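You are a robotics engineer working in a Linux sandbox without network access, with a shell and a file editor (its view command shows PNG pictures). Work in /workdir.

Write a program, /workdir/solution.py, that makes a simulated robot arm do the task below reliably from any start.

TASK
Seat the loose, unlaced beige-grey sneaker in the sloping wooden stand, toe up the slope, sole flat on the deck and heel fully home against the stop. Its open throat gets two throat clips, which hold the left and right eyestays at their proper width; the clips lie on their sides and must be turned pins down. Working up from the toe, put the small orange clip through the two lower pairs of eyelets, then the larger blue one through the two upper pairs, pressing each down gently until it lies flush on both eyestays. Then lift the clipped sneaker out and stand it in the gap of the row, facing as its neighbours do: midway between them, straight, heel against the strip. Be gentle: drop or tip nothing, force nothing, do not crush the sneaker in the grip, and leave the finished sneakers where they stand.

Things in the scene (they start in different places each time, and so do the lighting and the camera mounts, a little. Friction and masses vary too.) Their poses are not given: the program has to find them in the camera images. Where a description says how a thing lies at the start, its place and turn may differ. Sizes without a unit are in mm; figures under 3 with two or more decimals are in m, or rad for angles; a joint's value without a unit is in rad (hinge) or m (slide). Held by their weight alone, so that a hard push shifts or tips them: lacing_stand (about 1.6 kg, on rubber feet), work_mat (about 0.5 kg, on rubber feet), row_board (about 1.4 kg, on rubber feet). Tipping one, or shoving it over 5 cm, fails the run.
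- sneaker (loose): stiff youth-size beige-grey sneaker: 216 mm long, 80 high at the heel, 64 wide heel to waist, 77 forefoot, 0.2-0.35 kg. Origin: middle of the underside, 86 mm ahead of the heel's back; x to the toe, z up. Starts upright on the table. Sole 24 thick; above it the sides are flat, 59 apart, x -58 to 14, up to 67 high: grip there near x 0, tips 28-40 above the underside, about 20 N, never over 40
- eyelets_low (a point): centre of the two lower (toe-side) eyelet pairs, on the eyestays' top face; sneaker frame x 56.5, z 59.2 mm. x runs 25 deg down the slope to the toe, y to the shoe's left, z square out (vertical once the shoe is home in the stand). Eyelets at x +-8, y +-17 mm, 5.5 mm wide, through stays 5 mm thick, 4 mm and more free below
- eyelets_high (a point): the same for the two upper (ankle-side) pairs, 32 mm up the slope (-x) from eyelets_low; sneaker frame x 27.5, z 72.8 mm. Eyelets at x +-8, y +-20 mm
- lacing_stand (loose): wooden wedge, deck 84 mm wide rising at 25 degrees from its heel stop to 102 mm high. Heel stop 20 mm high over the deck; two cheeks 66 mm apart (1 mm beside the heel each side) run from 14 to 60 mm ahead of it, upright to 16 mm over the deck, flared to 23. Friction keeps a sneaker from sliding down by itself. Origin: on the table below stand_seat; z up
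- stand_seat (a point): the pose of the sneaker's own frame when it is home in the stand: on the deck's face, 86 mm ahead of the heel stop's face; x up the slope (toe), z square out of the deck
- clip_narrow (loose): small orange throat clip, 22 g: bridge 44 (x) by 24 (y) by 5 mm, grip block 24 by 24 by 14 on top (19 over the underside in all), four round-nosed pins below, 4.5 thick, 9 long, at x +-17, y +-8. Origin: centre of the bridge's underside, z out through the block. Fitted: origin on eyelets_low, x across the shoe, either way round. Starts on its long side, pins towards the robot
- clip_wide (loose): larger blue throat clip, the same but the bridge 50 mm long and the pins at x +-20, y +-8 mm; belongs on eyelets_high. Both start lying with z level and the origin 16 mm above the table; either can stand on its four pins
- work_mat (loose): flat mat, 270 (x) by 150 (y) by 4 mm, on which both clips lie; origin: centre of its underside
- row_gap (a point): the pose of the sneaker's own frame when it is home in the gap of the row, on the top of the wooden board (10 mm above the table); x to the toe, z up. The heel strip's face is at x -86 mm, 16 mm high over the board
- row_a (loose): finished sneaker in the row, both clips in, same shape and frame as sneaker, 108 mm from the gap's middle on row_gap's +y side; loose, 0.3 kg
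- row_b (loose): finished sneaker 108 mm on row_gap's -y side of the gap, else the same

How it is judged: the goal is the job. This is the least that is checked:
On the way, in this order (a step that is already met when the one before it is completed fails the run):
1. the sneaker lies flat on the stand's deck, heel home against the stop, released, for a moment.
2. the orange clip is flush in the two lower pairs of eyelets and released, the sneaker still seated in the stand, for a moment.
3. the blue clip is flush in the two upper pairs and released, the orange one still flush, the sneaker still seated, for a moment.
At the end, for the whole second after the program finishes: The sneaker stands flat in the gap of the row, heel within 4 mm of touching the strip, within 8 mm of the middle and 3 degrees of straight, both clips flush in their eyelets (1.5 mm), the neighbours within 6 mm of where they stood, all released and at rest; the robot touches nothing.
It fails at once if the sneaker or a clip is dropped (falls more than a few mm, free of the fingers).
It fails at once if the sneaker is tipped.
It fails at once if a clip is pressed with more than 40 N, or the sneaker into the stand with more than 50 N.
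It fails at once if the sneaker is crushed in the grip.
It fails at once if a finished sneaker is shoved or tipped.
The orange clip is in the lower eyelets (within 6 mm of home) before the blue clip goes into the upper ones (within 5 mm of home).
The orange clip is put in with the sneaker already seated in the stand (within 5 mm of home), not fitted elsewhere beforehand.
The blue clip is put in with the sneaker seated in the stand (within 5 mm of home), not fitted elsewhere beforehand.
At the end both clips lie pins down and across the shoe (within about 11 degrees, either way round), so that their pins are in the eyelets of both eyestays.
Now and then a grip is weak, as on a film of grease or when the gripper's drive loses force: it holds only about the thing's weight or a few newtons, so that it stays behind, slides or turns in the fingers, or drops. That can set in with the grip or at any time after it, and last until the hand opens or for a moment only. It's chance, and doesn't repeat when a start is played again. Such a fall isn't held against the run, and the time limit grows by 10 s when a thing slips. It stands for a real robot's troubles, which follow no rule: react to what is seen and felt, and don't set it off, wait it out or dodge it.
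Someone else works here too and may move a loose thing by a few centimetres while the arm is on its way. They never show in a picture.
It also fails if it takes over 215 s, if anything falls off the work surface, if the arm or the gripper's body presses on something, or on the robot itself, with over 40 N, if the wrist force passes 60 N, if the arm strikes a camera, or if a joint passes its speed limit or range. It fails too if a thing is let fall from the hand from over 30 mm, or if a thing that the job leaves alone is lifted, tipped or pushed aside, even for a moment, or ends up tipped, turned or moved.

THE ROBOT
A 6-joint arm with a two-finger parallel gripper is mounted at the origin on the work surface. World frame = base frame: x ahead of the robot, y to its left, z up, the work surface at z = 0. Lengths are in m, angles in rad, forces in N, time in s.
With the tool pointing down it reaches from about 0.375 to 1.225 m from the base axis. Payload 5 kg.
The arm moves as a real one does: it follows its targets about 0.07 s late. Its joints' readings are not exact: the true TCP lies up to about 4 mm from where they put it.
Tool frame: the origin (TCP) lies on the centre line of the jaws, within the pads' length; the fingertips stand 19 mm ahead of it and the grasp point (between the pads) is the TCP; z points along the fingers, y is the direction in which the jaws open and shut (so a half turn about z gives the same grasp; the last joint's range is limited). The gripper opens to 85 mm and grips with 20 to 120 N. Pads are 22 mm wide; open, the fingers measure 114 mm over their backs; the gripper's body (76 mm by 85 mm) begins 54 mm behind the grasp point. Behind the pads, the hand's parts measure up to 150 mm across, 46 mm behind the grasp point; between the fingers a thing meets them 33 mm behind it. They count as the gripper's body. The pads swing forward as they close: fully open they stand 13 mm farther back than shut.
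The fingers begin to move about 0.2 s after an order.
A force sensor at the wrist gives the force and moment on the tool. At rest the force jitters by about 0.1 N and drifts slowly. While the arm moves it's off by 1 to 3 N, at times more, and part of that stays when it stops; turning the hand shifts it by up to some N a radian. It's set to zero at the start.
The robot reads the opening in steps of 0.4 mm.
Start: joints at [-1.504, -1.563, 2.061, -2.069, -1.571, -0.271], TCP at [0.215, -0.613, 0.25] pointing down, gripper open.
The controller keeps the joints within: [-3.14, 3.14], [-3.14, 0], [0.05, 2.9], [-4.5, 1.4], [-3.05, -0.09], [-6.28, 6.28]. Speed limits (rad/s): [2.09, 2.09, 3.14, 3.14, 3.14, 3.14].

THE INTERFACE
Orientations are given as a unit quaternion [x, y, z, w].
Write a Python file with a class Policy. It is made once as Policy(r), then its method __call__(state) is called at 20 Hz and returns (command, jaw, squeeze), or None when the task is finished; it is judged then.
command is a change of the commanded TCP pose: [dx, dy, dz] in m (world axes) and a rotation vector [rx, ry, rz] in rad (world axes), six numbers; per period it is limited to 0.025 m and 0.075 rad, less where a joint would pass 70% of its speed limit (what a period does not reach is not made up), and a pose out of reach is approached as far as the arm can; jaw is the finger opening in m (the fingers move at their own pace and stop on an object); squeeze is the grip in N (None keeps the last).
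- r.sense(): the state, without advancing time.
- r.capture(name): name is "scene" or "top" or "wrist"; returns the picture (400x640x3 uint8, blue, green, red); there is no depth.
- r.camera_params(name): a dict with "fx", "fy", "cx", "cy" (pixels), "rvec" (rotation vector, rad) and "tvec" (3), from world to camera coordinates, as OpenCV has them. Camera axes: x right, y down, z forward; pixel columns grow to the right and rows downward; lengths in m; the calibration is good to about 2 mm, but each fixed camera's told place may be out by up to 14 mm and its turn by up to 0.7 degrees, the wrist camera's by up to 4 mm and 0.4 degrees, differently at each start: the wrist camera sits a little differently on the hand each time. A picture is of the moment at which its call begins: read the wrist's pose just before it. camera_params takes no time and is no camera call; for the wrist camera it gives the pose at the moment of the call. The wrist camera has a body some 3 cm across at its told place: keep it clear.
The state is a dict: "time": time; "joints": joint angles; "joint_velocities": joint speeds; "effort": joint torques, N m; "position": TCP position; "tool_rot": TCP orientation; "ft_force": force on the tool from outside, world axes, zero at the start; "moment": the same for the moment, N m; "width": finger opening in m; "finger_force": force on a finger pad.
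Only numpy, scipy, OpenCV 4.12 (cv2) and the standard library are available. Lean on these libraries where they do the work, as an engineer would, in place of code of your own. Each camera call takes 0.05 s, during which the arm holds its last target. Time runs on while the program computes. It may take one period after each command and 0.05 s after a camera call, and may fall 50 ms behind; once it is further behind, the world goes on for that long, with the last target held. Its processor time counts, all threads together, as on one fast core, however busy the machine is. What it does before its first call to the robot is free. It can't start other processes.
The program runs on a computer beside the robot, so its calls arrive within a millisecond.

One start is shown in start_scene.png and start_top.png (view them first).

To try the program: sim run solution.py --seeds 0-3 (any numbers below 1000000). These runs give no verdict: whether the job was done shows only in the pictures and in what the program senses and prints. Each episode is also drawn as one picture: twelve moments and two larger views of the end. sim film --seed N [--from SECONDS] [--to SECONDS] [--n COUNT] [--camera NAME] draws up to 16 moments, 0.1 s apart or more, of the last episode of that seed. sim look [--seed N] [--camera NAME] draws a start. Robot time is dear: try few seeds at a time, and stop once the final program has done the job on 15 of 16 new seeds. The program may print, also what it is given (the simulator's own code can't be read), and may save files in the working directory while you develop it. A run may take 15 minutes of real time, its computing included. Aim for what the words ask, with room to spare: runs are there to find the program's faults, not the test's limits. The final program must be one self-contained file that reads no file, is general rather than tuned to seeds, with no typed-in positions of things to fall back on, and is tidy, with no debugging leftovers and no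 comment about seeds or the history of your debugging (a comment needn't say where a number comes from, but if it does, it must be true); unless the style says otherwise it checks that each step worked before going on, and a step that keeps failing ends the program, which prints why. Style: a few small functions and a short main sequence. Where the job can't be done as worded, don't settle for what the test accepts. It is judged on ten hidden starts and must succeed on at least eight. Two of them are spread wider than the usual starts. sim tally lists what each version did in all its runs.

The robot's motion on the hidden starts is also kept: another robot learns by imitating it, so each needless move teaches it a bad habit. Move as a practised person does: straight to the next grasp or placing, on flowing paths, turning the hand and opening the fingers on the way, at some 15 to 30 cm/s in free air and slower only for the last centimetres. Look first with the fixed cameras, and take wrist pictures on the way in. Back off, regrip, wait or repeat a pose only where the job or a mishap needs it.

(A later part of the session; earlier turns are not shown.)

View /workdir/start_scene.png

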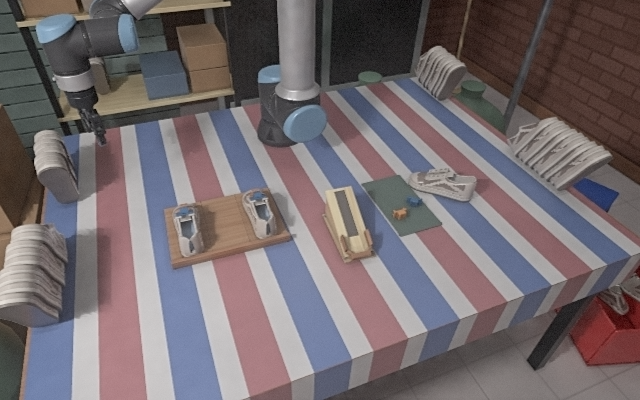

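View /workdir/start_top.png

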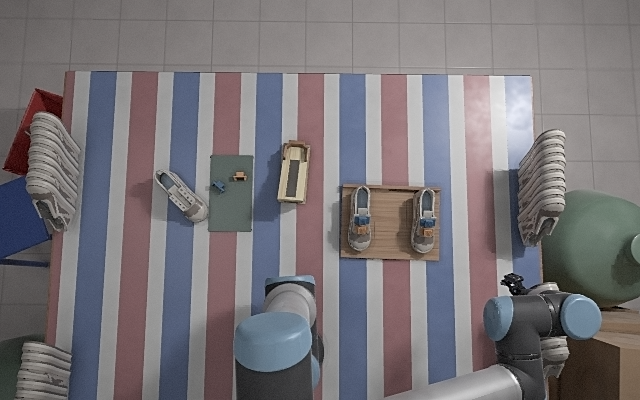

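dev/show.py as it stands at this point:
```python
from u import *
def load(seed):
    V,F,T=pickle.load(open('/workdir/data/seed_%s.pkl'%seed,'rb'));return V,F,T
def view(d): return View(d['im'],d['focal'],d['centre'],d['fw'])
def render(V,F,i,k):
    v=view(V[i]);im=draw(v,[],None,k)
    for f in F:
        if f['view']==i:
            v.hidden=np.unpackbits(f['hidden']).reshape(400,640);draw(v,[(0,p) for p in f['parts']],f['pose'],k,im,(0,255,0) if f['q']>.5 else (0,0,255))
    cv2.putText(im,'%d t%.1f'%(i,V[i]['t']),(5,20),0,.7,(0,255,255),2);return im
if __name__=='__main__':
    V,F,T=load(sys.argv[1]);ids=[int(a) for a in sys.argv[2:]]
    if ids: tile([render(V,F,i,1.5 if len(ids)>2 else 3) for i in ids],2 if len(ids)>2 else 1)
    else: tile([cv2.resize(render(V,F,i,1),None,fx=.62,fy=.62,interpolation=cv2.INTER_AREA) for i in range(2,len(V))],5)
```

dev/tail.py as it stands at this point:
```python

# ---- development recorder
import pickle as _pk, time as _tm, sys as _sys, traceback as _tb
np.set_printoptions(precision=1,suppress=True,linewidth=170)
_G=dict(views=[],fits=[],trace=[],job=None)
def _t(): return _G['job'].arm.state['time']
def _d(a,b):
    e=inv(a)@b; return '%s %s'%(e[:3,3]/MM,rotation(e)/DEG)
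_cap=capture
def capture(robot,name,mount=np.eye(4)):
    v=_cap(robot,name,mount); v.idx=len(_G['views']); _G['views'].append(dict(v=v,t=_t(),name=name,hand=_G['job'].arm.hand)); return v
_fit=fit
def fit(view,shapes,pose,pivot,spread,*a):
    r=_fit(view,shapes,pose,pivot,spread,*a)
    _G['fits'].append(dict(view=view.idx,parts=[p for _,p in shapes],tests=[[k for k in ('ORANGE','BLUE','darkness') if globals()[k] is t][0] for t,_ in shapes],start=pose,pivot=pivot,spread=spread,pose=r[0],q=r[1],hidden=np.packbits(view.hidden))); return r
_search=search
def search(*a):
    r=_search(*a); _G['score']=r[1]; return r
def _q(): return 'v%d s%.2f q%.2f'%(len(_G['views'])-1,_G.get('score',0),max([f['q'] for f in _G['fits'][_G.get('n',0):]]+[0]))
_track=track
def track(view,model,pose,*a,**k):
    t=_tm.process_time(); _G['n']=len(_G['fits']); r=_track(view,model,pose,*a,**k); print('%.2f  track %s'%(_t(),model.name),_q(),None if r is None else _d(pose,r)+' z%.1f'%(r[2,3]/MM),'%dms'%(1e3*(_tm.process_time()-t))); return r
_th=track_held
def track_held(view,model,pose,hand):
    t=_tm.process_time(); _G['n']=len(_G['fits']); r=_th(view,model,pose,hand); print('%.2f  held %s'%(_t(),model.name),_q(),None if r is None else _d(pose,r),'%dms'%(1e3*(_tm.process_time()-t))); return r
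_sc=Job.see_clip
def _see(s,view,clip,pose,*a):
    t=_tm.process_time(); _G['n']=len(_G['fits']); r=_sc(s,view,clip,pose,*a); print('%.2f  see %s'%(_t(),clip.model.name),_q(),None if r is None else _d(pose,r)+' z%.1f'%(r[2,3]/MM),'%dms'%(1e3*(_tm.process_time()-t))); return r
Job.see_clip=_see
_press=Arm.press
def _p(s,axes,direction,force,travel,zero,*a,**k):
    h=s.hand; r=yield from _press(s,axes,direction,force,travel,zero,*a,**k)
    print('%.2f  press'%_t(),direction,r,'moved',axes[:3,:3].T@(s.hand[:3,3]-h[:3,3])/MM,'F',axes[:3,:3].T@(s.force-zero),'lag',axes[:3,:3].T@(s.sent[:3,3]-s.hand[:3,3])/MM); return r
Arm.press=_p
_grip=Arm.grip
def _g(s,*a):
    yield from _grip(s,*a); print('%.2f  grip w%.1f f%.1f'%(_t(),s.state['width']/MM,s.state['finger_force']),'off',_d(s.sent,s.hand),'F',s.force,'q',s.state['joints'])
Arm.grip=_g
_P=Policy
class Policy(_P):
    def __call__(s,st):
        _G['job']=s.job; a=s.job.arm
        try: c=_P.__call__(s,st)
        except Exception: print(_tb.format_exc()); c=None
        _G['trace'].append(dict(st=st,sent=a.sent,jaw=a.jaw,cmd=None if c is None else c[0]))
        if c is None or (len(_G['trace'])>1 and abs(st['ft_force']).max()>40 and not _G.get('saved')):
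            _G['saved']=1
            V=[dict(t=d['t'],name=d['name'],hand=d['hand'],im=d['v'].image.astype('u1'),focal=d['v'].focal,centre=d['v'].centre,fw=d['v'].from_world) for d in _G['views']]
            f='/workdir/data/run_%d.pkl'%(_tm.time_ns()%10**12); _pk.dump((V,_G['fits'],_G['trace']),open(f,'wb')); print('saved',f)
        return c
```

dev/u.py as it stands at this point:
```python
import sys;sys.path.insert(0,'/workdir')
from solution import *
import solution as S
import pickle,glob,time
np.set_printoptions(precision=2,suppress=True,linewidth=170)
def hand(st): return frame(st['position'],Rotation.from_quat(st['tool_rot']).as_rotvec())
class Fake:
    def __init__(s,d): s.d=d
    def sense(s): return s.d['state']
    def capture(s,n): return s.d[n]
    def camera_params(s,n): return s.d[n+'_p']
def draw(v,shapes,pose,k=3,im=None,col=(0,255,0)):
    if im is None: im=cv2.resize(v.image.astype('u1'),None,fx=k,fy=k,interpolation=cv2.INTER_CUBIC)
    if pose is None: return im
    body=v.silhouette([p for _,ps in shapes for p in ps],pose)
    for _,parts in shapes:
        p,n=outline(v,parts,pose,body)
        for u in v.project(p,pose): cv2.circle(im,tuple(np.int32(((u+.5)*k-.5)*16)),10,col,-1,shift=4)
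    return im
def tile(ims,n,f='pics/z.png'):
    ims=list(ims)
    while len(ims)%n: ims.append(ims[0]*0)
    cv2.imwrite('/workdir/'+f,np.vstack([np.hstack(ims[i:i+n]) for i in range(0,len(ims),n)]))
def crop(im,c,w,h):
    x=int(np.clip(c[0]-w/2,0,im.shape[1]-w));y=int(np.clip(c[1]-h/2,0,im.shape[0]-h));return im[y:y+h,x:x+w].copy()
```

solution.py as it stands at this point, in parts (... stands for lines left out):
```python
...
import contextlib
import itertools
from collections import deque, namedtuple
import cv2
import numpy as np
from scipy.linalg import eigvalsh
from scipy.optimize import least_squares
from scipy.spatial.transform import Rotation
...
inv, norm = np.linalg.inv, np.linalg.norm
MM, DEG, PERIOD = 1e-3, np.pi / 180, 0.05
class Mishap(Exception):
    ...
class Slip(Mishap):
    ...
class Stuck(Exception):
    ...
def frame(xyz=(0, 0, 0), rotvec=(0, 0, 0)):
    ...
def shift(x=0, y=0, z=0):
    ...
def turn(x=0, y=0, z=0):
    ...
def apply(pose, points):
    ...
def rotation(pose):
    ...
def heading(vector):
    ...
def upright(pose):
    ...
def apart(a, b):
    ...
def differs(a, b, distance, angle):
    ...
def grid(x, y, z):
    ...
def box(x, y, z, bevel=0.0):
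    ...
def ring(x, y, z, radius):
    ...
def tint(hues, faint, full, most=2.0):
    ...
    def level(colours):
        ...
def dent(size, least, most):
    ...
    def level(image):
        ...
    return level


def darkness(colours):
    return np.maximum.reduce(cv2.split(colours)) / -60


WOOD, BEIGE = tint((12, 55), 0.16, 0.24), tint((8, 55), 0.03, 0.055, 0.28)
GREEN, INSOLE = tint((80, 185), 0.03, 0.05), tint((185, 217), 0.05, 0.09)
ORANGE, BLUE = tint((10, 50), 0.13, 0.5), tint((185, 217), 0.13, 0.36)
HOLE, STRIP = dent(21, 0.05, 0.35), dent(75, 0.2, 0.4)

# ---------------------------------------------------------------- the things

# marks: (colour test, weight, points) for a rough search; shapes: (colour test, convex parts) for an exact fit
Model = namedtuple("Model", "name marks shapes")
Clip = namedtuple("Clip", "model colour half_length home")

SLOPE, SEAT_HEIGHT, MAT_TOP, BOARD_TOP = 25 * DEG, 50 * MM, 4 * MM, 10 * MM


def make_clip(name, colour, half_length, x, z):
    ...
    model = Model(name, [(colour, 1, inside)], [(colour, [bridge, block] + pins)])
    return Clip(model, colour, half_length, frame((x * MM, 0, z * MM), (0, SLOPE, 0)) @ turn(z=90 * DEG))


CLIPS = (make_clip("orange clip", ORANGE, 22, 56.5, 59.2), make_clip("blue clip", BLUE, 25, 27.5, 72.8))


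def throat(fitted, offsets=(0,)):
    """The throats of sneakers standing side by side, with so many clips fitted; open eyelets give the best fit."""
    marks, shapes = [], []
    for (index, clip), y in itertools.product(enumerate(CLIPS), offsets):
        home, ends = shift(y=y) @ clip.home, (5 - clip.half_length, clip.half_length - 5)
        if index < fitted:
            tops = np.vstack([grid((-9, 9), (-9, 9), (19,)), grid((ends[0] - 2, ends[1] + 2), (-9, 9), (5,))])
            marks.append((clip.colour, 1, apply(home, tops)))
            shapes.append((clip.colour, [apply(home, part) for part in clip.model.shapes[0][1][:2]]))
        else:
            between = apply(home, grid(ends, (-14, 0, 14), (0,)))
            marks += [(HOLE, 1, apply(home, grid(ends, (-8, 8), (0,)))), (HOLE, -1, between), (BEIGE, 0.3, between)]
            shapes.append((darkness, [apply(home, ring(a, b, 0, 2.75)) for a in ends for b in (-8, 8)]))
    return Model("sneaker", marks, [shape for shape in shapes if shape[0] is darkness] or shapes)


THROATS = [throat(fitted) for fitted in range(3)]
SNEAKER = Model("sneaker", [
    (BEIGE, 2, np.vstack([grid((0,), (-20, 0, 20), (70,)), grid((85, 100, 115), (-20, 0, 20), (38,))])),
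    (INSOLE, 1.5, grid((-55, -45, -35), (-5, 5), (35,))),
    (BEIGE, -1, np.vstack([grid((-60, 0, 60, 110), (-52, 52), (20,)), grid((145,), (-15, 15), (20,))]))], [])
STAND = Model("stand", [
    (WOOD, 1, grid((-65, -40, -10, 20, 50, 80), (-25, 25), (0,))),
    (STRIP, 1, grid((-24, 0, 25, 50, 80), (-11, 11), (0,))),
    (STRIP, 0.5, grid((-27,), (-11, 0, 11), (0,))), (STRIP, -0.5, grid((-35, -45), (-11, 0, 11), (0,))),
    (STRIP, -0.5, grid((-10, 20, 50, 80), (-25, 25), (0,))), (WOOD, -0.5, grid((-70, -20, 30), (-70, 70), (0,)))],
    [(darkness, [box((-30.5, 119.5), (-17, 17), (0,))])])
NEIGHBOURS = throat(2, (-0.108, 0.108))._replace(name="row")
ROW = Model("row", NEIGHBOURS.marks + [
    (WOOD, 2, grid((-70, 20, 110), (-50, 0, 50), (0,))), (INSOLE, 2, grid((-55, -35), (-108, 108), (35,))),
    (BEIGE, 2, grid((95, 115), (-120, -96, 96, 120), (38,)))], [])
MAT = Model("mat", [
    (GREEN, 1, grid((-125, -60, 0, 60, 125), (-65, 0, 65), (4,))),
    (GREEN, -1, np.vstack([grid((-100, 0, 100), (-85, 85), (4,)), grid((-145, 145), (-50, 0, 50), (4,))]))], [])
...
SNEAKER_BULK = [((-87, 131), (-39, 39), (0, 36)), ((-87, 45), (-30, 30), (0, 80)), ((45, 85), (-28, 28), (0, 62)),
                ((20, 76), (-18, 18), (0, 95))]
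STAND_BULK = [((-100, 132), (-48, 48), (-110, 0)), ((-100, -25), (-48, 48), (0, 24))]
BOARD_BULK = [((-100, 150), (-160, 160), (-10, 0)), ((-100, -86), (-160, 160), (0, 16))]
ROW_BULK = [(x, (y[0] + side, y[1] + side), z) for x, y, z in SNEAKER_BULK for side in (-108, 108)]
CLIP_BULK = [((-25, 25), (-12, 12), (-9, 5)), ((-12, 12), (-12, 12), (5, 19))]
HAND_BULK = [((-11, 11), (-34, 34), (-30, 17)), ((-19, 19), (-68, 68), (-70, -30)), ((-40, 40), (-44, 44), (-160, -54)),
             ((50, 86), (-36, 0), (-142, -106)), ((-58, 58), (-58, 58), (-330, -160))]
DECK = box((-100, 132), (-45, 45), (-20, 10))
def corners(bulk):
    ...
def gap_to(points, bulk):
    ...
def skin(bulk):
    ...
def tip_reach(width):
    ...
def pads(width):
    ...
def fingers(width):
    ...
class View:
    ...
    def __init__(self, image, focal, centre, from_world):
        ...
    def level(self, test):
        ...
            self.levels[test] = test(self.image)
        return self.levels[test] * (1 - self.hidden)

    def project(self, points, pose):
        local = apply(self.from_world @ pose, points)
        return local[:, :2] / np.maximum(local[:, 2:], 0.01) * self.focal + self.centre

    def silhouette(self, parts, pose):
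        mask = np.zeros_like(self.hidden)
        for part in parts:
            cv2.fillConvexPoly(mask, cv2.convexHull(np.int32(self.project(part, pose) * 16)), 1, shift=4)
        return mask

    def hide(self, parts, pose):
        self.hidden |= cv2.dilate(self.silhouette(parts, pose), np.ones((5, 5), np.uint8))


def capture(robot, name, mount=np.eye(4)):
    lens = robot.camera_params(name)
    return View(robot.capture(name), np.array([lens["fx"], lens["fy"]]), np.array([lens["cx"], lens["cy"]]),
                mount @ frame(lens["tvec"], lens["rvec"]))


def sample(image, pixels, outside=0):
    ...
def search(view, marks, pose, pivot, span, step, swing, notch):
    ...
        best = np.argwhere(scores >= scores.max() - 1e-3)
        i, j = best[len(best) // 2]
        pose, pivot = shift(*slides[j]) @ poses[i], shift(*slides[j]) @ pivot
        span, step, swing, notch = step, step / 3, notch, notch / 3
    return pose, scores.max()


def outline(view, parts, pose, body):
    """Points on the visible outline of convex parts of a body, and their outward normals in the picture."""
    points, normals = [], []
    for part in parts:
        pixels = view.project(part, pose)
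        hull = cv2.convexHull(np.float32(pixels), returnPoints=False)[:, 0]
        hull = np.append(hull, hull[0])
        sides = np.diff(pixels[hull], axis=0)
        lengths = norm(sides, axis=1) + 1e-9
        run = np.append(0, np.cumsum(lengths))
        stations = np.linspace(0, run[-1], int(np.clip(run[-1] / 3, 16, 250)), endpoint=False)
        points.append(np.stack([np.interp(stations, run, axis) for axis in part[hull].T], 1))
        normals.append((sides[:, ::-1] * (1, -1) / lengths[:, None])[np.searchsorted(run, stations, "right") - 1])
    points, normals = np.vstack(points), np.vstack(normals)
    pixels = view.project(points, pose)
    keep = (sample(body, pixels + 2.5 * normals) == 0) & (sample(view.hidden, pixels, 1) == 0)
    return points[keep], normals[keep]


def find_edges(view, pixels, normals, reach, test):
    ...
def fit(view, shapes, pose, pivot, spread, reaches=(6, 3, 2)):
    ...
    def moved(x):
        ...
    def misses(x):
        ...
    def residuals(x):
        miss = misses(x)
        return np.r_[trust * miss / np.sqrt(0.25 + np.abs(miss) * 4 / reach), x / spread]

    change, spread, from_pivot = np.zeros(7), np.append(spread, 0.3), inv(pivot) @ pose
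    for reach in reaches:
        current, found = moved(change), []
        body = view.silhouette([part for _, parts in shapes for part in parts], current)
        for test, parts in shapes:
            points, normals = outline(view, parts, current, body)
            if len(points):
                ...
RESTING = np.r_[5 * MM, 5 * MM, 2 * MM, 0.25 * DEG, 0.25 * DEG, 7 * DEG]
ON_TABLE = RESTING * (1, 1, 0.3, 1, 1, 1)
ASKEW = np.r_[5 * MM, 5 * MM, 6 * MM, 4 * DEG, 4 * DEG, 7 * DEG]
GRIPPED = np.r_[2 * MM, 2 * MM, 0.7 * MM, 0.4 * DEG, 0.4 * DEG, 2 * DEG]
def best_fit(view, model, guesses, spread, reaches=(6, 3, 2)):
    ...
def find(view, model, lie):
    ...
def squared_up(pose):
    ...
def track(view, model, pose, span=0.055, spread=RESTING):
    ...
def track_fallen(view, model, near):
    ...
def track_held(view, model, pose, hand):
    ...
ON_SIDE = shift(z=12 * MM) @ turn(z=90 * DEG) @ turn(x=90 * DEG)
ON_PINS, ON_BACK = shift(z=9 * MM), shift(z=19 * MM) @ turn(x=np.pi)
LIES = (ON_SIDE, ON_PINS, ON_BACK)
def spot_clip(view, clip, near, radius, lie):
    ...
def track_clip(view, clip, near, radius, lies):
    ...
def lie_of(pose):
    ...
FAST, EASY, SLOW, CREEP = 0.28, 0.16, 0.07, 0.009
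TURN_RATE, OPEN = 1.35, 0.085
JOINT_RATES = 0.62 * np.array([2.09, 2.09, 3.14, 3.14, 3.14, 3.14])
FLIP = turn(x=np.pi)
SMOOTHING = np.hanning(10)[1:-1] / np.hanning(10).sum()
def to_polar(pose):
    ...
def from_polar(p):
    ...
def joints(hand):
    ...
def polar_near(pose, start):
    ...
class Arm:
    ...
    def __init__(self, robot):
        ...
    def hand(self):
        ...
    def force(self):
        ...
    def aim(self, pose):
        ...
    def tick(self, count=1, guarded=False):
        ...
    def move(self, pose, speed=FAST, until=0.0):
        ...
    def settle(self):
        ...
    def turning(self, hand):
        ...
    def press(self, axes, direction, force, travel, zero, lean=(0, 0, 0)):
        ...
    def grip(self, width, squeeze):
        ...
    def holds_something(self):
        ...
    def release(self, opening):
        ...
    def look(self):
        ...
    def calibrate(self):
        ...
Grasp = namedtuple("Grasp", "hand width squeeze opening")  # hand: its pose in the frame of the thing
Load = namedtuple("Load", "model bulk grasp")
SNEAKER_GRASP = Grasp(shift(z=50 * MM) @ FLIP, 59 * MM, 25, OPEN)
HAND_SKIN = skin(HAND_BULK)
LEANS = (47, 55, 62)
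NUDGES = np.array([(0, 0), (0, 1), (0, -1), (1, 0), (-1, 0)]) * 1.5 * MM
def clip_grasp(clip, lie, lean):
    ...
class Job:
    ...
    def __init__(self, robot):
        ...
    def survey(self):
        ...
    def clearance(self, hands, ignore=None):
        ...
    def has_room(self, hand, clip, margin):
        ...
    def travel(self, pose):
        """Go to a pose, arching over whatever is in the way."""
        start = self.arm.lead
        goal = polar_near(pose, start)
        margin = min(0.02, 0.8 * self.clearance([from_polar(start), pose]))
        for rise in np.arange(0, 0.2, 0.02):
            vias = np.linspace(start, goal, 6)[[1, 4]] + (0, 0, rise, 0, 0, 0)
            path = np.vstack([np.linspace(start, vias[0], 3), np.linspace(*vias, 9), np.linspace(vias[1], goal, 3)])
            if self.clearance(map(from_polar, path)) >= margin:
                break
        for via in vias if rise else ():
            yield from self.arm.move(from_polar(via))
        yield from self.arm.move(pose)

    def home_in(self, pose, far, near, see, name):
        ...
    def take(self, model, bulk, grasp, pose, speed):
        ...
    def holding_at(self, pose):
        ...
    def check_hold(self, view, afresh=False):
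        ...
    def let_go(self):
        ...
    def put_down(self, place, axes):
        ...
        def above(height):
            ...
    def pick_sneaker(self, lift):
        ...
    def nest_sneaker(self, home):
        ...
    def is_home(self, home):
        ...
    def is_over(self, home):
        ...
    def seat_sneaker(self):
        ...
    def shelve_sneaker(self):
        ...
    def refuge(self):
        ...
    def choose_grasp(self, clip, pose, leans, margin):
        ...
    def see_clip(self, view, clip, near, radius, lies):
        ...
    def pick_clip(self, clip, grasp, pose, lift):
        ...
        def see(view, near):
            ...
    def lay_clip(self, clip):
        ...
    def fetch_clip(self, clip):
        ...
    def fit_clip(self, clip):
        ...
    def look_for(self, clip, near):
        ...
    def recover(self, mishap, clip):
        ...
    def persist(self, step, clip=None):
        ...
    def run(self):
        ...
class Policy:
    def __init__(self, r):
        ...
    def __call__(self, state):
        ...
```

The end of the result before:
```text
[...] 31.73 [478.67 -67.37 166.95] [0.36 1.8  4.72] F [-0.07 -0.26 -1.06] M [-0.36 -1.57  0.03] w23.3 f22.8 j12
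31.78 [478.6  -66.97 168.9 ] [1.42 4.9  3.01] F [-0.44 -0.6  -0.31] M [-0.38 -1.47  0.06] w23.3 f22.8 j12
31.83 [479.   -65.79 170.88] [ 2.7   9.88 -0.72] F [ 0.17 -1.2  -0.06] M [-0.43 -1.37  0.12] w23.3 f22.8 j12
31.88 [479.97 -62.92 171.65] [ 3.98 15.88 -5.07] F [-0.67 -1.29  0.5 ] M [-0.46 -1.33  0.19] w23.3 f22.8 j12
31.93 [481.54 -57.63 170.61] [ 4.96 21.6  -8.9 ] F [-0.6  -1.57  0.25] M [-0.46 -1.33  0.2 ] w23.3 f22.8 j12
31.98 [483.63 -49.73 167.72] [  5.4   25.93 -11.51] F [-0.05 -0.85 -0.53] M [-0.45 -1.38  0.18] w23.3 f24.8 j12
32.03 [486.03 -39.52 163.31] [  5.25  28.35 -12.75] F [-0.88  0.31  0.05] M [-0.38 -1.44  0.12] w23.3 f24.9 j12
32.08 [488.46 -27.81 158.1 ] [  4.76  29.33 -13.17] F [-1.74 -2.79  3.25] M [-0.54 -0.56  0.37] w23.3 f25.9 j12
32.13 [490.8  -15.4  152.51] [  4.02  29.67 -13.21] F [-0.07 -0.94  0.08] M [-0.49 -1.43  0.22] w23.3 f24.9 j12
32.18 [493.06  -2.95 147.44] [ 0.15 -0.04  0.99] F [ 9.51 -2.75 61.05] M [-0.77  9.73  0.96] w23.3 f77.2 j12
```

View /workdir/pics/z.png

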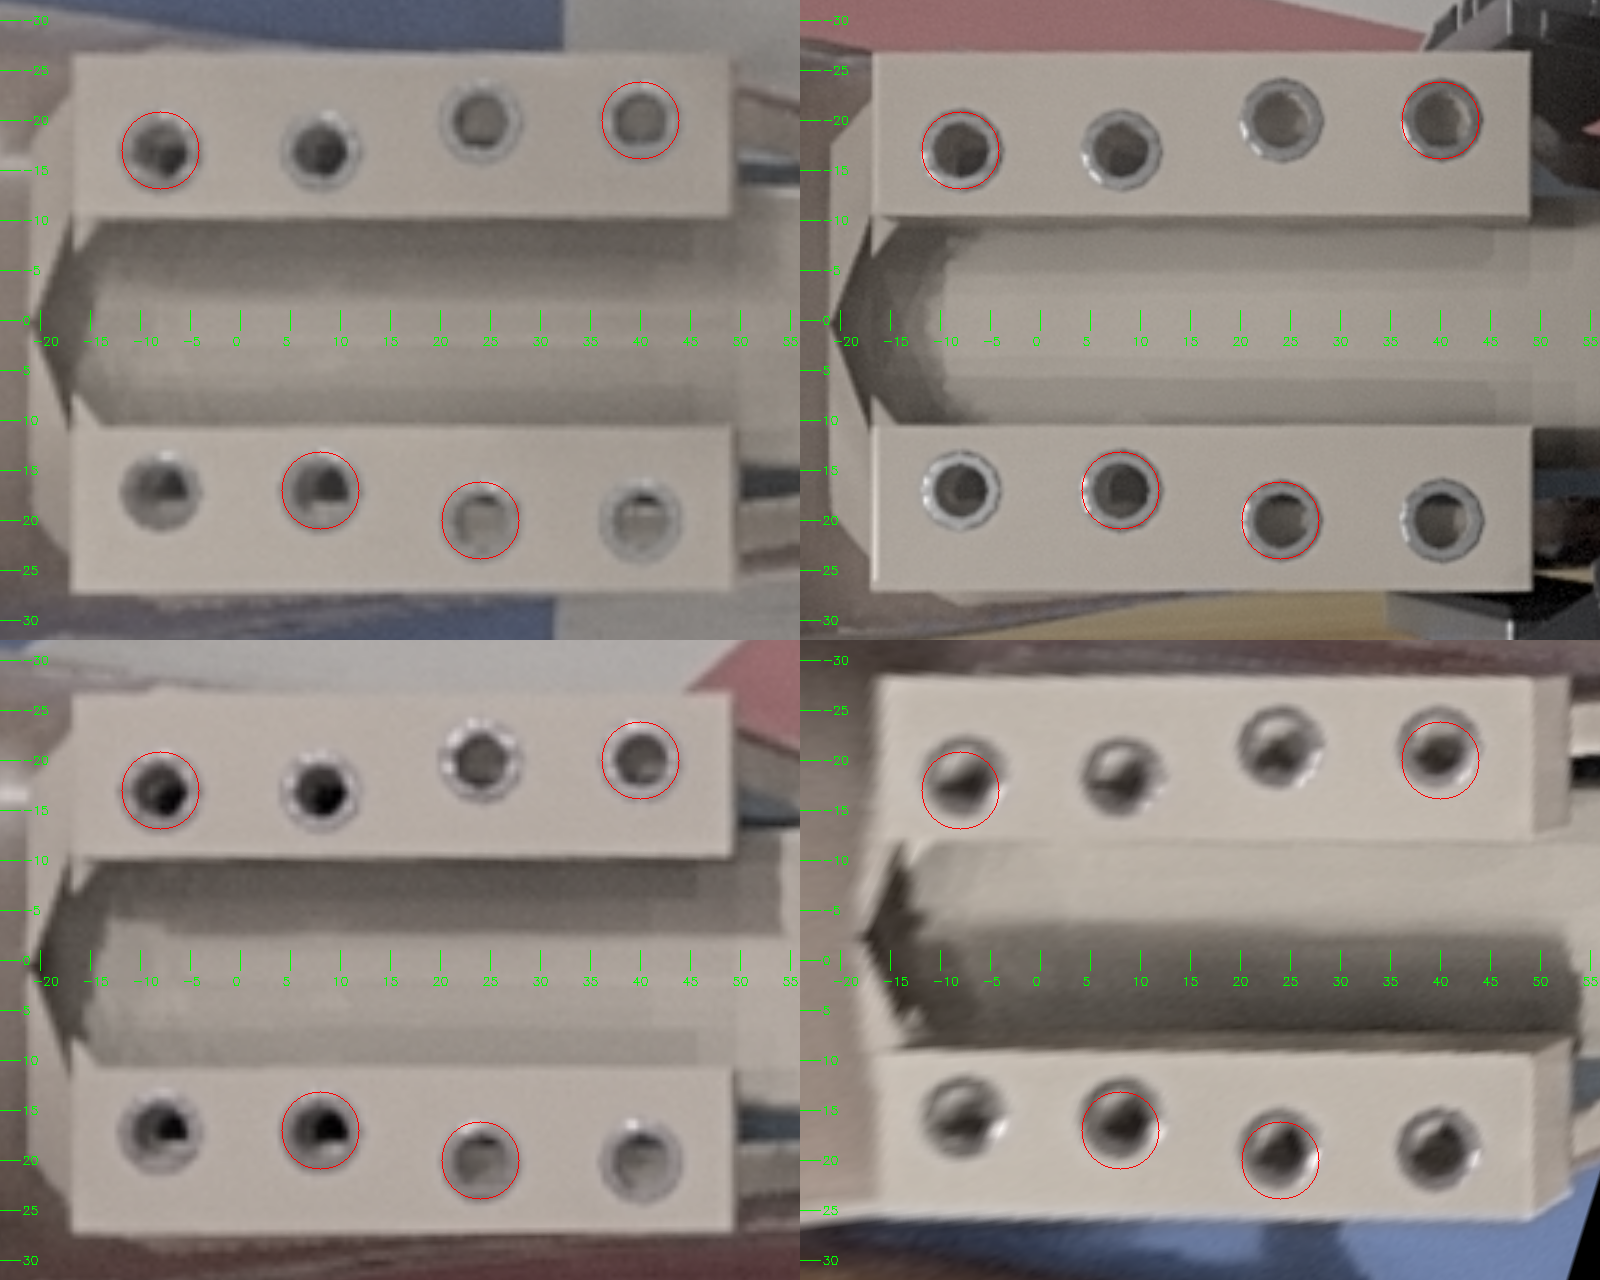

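```bash
cd /workdir; python3 - <<'E'
s=open('/workdir/solution.py').read()
def rep(a,b):
    global s
    assert a in s,a
    s=s.replace(a,b)
def between(a,b,new):
    global s
    i=s.index(a);j=s.index(b,i);s=s[:i]+new+s[j:]
rep('''WOOD, BEIGE =''','''def on_plain(profiles):
    """For rows of colours that run outwards across the edge of a plain face: high while still on the face."""
    return 3 * (1 - norm(profiles - profiles[:, :1], axis=2) / 25).clip(0)


def off_plain(profiles):
    """The same for a patch within a plain face: high until the face is reached."""
    return -on_plain(profiles[:, ::-1])[:, ::-1]


WOOD, BEIGE =''')
between("def throat(","THROATS =",'''def throat(fitted, offsets=(0,)):
    """The throats of sneakers standing side by side, with so many clips fitted."""
    marks, rims, clips = [], [], []
    for (index, clip), y in itertools.product(enumerate(CLIPS), offsets):
        home, ends = shift(y=y) @ clip.home, (5 - clip.half_length, clip.half_length - 5)
        if index < fitted:
            tops = np.vstack([grid((-9, 9), (-9, 9), (19,)), grid((ends[0] - 2, ends[1] + 2), (-9, 9), (5,))])
            marks.append((clip.colour, 1, apply(home, tops)))
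            clips.append((clip.colour, [apply(home, part) for part in clip.model.shapes[0][1][:2]]))
        else:
            between = apply(home, grid(ends, (-14, 0, 14), (0,)))
            marks += [(HOLE, 1, apply(home, grid(ends, (-8, 8), (0,)))), (HOLE, -1, between), (BEIGE, 0.3, between)]
            rims += [apply(home, ring(a, b, 0, 4.1)) for a in ends for b in (-8, 8)]
    stays = [apply(CLIPS[0].home, box((side * 10.5, side * 27), (-17, 49), (0,))) for side in (-1, 1)]
    covers = [(None, parts) for _, parts in clips]
    return Model("sneaker", marks, [(off_plain, rims), (on_plain, stays)] + covers if rims else clips)


''')
rep("shapes: (colour test, convex parts) for an exact fit","shapes: (colour test, convex parts) for an exact fit,\n# where parts without a test only cover the others")
rep("def outline(view, parts, pose, body):","def outline(view, parts, pose, covered):")
rep("visible outline of convex parts of a body, and","visible outline of a group of convex parts, and")
rep("keep = (sample(body, pixels + 2.5 * normals) == 0) & (sample(view.hidden, pixels, 1) == 0)","keep = (sample(view.silhouette(parts, pose), pixels + 2.5 * normals) == 0) & (sample(covered, pixels, 1) == 0)")
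rep('''        body = view.silhouette([part for _, parts in shapes for part in parts], current)
        for test, parts in shapes:
            points, normals = outline(view, parts, current, body)
            if len(points):''','''        covered = view.hidden | view.silhouette([p for test, parts in shapes if not test for p in parts], current, 4)
        for test, parts in shapes:
            points, normals = outline(view, parts, current, covered)
            if test and len(points):''')
between("    def silhouette","def capture",'''    def silhouette(self, parts, pose, border=0):
        mask = np.zeros_like(self.hidden)
        for part in parts:
            cv2.fillConvexPoly(mask, cv2.convexHull(np.int32(self.project(part, pose) * 16)), 1, shift=4)
        return cv2.dilate(mask, np.ones((2 * border + 1,) * 2, np.uint8))

    def hide(self, parts, pose):
        self.hidden |= self.silhouette(parts, pose, 2)


''')
between("        margin = min(0.02, 0.8","        for via in vias",'''        gaps = [self.clearance([end]) for end in (from_polar(start), pose)]
        margin = np.clip(0.8 * min(gaps), 0.008, 0.02)
        first, last = (0.2 if gap > margin else 0 for gap in gaps)
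        for rise in np.arange(0, 0.2, 0.02):
            vias = start + np.outer((first, 1 - last), goal - start) + (0, 0, rise, 0, 0, 0)
            ramps = [np.linspace(via, end, 3) for via, end, share in zip(vias, (start, goal), (first, last)) if share]
            if self.clearance(map(from_polar, np.vstack([np.linspace(*vias, 10)] + ramps))) >= margin:
                break
''')
rep('''arching over whatever is in the way."""''','''arching over whatever is in the way; out of and into tight places it goes straight up and down."""''')
open('/workdir/solution.py','w').write(s)
t=open('/workdir/dev/tail.py').read()
t=t.replace("[[k for k in ('ORANGE','BLUE','darkness') if globals()[k] is t][0] for t,_ in shapes]","[([k for k in ('ORANGE','BLUE','darkness','on_plain','off_plain') if globals()[k] is t]+[None])[0] for t,_ in shapes]")
open('/workdir/dev/tail.py','w').write(t)
t=open('/workdir/dev/u.py').read()
t=t.replace("outline(v,parts,pose,body)","outline(v,parts,pose,v.hidden)")
open('/workdir/dev/u.py','w').write(t)
E
cat > dev/t13.py <<'E'
from show import *
o=[]
for s in ('slip2',1,'2a',3,4,'5a',6,7):
    V,F,T=load(s);print('seed',s);prev=None
    for i in range(2,len(V)):
        fs=[f for f in F if f['view']==i and len(f['parts'][0])==4]
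        if not fs or (s=='5a' and i>14): continue
        f=max(fs,key=lambda f:f['q']);held=abs(f['pivot'][2,2])<.99
        v=view(V[i]);v.hidden=np.unpackbits(f['hidden']).reshape(400,640)
        m=THROATS[0] if f['tests']==['darkness']*2 else THROATS[1];t=time.time()
        if held: P=track_held(v,m,f['start'],V[i]['hand'])
        else: P=track(v,m,shift(.01,.008)@squared_up(f['pose']))
        t=time.time()-t
        if P is None: print(i,None);continue
        q=fit(v,m.shapes,P,upright(P),RESTING,(2,))[1]
        ref=inv(V[i]['hand']@inv(SNEAKER_GRASP.hand)) if held else np.eye(4)
        A,B=ref@f['pose']@CLIPS[1].home,ref@P@CLIPS[1].home
        print(i,'H' if held else ' ','old',A[:3,3]/MM,'%.1f'%(heading(A[:3,0])/DEG),'q%.2f'%f['q'],' new',B[:3,3]/MM,'%.1f'%(heading(B[:3,0])/DEG),'p%.1f'%(np.arcsin(B[2,1])/DEG),'q%.2f'%q,'%dms'%(t*1e3))
        if (s,i) in (('2a',18),('2a',19),(6,12),('5a',8),(1,20),('slip2',4)): o.append(crop(draw(v,m.shapes,P,4),v.project(np.zeros((1,3)),P@CLIPS[1].home@shift(y=-.012))[0]*4,640,800))
tile(o,3)
E
python3 dev/t13.py
```

View /workdir/pics/z.png

```text
seed slip2
2   old [400.29 444.66  72.82] 1.0 q0.90  new [400.53 444.78  73.02] 0.9 p25.1 q0.77 61ms
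3   old [400.16 444.36  73.13] 0.9 q0.88  new [400.31 444.5   72.87] 0.9 p25.0 q0.90 58ms
4 H old [26.41  0.12 65.82] 89.8 q0.54  new [28.11 -0.02 70.09] 89.8 p27.2 q0.91 86ms
5 H old [26.39  0.12 65.78] 89.8 q0.55  new [28.12 -0.02 70.1 ] 89.8 p27.2 q0.92 85ms
6   old [401.12 445.01  73.4 ] 0.9 q0.85  new [401.22 445.19  72.92] 1.0 p25.0 q0.87 46ms
7   old [401.05 445.08  73.08] 0.8 q0.91  new [401.24 445.21  72.92] 0.9 p25.1 q0.92 48ms
8   old [401.1  445.05  73.03] 0.9 q0.90  new [401.22 445.18  72.73] 0.9 p25.1 q0.92 47ms
9 H old [27.71 -0.05 72.92] 90.0 q0.85  new [27.63 -0.01 72.87] 89.8 p25.4 q0.94 11ms
10 H old [27.66  0.02 72.61] 90.1 q0.90  new [27.48 -0.03 72.68] 89.9 p24.8 q0.92 11ms
11 H old [27.69  0.02 72.62] 90.1 q0.89  new [27.51 -0.   72.75] 89.9 p24.8 q0.92 10ms
12 H old [27.65  0.   72.57] 90.1 q0.91  new [27.48 -0.04 72.65] 89.9 p24.7 q0.92 11ms
13   old [ 501.62 -105.42  127.26] -77.1 q0.86  new [ 501.86 -105.36  127.5 ] -77.0 p0.3 q0.92 49ms
22   old [ 500.94 -105.83  126.67] -77.4 q0.79  new [ 501.8  -105.49  127.44] -77.2 p0.3 q0.82 46ms
23   old [ 501.4  -105.71  126.93] -77.4 q0.91  new [ 501.85 -105.47  127.42] -77.2 p0.3 q0.93 49ms
seed 1
2   old [400.27 444.68  72.74] 0.9 q0.89  new [400.52 444.77  72.93] 0.9 p25.1 q0.81 51ms
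3   old [400.15 444.38  73.03] 0.9 q0.85  new [400.32 444.49  72.76] 1.0 p25.0 q0.90 49ms
4 H old [27.67 -0.02 72.98] 90.0 q0.86  new [27.59 -0.   72.91] 89.8 p25.4 q0.93 10ms
5 H old [27.6   0.02 72.59] 90.1 q0.88  new [27.39 -0.03 72.6 ] 90.0 p24.8 q0.87 12ms
6 H old [27.62 -0.01 72.58] 90.1 q0.87  new [27.46 -0.02 72.77] 90.1 p25.0 q0.84 11ms
7 H old [27.62 -0.   72.63] 90.1 q0.89  new [27.37 -0.03 72.62] 90.0 p24.8 q0.89 16ms
8   old [ 501.69 -105.35  127.38] -77.1 q0.87  new [ 501.89 -105.3   127.5 ] -77.0 p0.3 q0.91 53ms
12   old [ 501.08 -105.74  126.77] -77.5 q0.88  new [ 501.81 -105.39  127.43] -77.2 p0.4 q0.86 45ms
13   old [ 501.63 -105.65  127.11] -77.4 q0.90  new [ 501.97 -105.41  127.46] -77.2 p0.3 q0.91 53ms
seed 2a
2   old [495.84 382.84  73.94] -67.1 q0.71  new [496.21 382.86  72.66] -67.0 p25.0 q0.61 49ms
3   old [496.4  381.6   73.67] -66.6 q0.91  new [496.53 381.87  72.35] -66.9 p25.1 q0.93 48ms
4 H old [27.59  0.22 72.56] 89.9 q0.76  new [27.58  0.16 72.34] 89.8 p25.5 q0.83 11ms
5 H old [27.52  0.23 72.45] 89.9 q0.67  new [27.66  0.17 72.73] 89.7 p25.9 q0.86 12ms
6 H old [27.57  0.23 72.54] 89.9 q0.66  new [27.64  0.17 72.64] 89.7 p25.8 q0.86 13ms
7 H old [27.56  0.27 72.47] 90.0 q0.62  new [27.64  0.17 72.59] 89.8 p25.7 q0.84 11ms
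8   old [468.22 -63.28 128.44] -102.5 q0.70  new [468.3  -62.46 127.72] -102.9 p0.3 q0.92 54ms
12   old [467.63 -64.18 127.41] -102.4 q0.79  new [468.07 -62.97 127.34] -102.7 p0.2 q0.96 43ms
13   old [468.   -64.11 126.89] -102.7 q0.75  new [468.61 -62.92 127.07] -102.8 p0.2 q0.93 46ms
18   old [467.37 -63.24 127.32] -101.4 q0.72  new [468.47 -64.15 127.74] -102.3 p0.0 q0.92 39ms
19   old [467.47 -65.19 127.01] -102.1 q0.73  new [468.44 -63.92 127.23] -102.3 p-0.0 q0.87 39ms
seed 3
2   old [486.28 523.93  72.88] 46.6 q0.90  new [486.34 524.01  72.91] 46.4 p25.0 q0.84 49ms
3   old [486.26 523.7   73.08] 46.3 q0.92  new [486.27 523.9   72.91] 46.4 p25.0 q0.84 46ms
4   old [486.04 523.49  72.66] 46.3 q0.92  new [486.08 523.75  72.57] 46.3 p25.0 q0.89 46ms
5 H old [27.82 -0.15 73.21] 90.0 q0.86  new [27.77 -0.11 73.25] 89.8 p25.6 q0.91 12ms
6 H old [27.76 -0.   73.24] 90.0 q0.74  new [27.88 -0.08 73.4 ] 89.7 p25.9 q0.90 12ms
7 H old [27.75  0.01 73.24] 90.0 q0.70  new [27.84 -0.07 73.36] 89.7 p25.7 q0.91 12ms
8 H old [27.74 -0.03 73.22] 90.0 q0.68  new [27.85 -0.08 73.35] 89.8 p25.8 q0.92 12ms
9   old [443.91 -80.34 128.88] -84.1 q0.66  new [443.17 -80.01 126.68] -83.6 p0.3 q0.85 55ms
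16   old [443.91 -81.07 127.98] -83.9 q0.81  new [443.64 -80.03 127.56] -83.9 p0.3 q0.97 44ms
17   old [443.8  -81.37 127.84] -83.9 q0.84  new [443.59 -80.18 127.32] -83.8 p0.3 q0.95 44ms
seed 4
2   old [517.02 428.74  72.99] -72.5 q0.65  new [517.59 430.05  72.46] -72.5 p25.1 q0.82 45ms
3   old [517.01 428.87  73.15] -72.2 q0.75  new [517.57 429.86  71.96] -72.5 p25.1 q0.90 51ms
4 H old [27.09  0.15 71.99] 90.3 q0.61  new [27.21 -0.1  72.66] 89.5 p25.9 q0.90 11ms
5 H old [27.03 -0.01 72.27] 89.7 q0.70  new [27.17 -0.1  72.64] 89.5 p25.8 q0.94 14ms
6 H old [27.06 -0.04 72.33] 89.7 q0.65  new [27.16 -0.12 72.58] 89.5 p25.8 q0.93 13ms
7 H old [27.04  0.   72.22] 89.7 q0.58  new [27.15 -0.1  72.59] 89.5 p25.7 q0.92 14ms
8   old [547.54  45.95 127.16] -99.6 q0.76  new [547.39  46.32 126.59] -99.3 p0.3 q0.94 50ms
20   old [547.07  45.39 127.42] -99.3 q0.78  new [547.52  46.46 127.51] -99.5 p0.2 q0.93 43ms
21   old [546.89  45.14 127.4 ] -99.6 q0.86  new [547.54  46.4  127.55] -99.5 p0.2 q0.95 44ms
seed 5a
2   old [451.96 453.8   72.45] 10.0 q0.88  new [452.28 453.91  73.02] 10.1 p25.0 q0.85 46ms
3   old [451.87 453.52  72.43] 10.0 q0.81  new [452.11 453.58  73.07] 10.2 p25.1 q0.93 45ms
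4 H old [27.69 -0.   73.57] 90.1 q0.73  new [27.57  0.06 73.55] 89.9 p25.2 q0.96 12ms
5 H old [27.54  0.2  73.54] 90.2 q0.79  new [27.44  0.14 73.16] 90.0 p25.1 q0.77 12ms
6 H old [27.55  0.22 73.52] 90.2 q0.83  new [27.49  0.14 73.19] 90.0 p25.1 q0.76 12ms
7 H old [27.54  0.22 73.49] 90.2 q0.84  new [27.5   0.16 73.24] 90.0 p25.2 q0.79 11ms
8   old [501.   100.85 129.62] -102.2 q0.75  new [501.02 101.16 129.12] -102.7 p0.1 q0.93 50ms
9   old [501.68 101.24 131.12] -102.6 q0.77  new [501.31 101.05 129.82] -102.7 p0.0 q0.88 48ms
10   old [501.71 101.46 131.58] -102.4 q0.88  new [501.18 101.14 129.72] -102.7 p0.0 q0.88 50ms
11   old [501.52 100.74 130.99] -102.0 q0.68  new [501.19 101.12 129.78] -102.7 p0.1 q0.88 51ms
12 H old [27.57  0.24 73.55] 89.8 q0.57  new [27.56  0.88 71.4 ] 89.9 p26.2 q0.80 16ms
13 H old [26.4   0.96 68.17] 90.1 q0.68  new [27.28  1.   70.19] 90.1 p25.6 q0.78 88ms
14 H old [26.71  1.06 68.58] 90.3 q0.61  new [26.73  0.96 69.03] 89.9 p22.2 q0.78 13ms
seed 6
2   old [501.16 396.98  72.78] -47.3 q0.91  new [500.55 397.53  72.21] -47.3 p25.1 q0.76 49ms
3   old [500.8  396.78  73.05] -47.2 q0.94  new [500.53 397.04  72.17] -47.3 p25.1 q0.91 47ms
4 H old [28.04  0.06 73.06] 89.9 q0.76  new [28.13 -0.06 73.25] 89.7 p25.8 q0.92 12ms
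5 H old [28.    0.06 73.06] 89.9 q0.65  new [28.09 -0.05 73.16] 89.7 p25.7 q0.92 15ms
6 H old [27.99  0.06 73.09] 89.9 q0.66  new [28.07 -0.04 73.16] 89.7 p25.7 q0.91 12ms
7 H old [27.98  0.07 73.09] 89.9 q0.66  new [28.09 -0.03 73.16] 89.6 p25.8 q0.90 12ms
8   old [650.78 -79.73 127.53] -76.3 q0.77  new [650.5  -79.59 127.27] -76.1 p0.3 q0.91 51ms
12   old [651.07 -80.94 127.43] -76.5 q0.77  new [651.27 -79.41 127.87] -76.5 p0.2 q0.90 45ms
13   old [651.27 -80.82 127.21] -76.1 q0.82  new [651.31 -79.41 127.69] -76.4 p0.1 q0.93 44ms
21   old [651.35 -81.16 127.86] -75.5 q0.82  new [651.27 -79.91 128.03] -76.0 p-0.0 q0.86 40ms
22   old [651.23 -81.52 127.81] -75.5 q0.80  new [651.29 -79.99 127.87] -75.8 p-0.1 q0.89 38ms
seed 7
2   old [444.74 494.98  74.76] -49.4 q0.75  new [445.11 494.98  72.93] -49.3 p25.1 q0.86 45ms
3   old [445.14 494.32  73.62] -49.1 q0.85  new [445.05 494.64  72.46] -49.3 p25.1 q0.88 45ms
4 H old [27.88  0.13 72.56] 89.9 q0.79  new [27.75  0.06 72.25] 89.7 p25.5 q0.80 11ms
5 H old [27.77  0.16 72.41] 89.9 q0.76  new [27.9   0.05 72.68] 89.7 p25.9 q0.94 9ms
6 H old [27.76  0.16 72.4 ] 89.9 q0.76  new [27.89  0.05 72.66] 89.7 p25.9 q0.95 9ms
7 H old [27.81  0.15 72.43] 89.9 q0.73  new [27.84  0.01 72.55] 89.7 p25.7 q0.95 10ms
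8   old [637.44  48.47 127.18] -80.9 q0.80  new [637.36  48.74 127.15] -81.0 p0.4 q0.94 40ms
15   old [637.67  47.94 127.28] -80.4 q0.81  new [637.67  48.7  127.5 ] -81.0 p0.2 q0.92 35ms
16   old [637.81  47.8  127.54] -80.8 q0.84  new [637.85  48.78 127.61] -81.0 p0.2 q0.93 34ms
21   old [637.23  47.1  127.54] -80.6 q0.83  new [637.76  48.34 127.81] -80.8 p0.0 q0.94 31ms
22   old [637.56  47.07 127.72] -80.9 q0.82  new [637.9   48.4  127.84] -80.8 p0.0 q0.93 32ms
```

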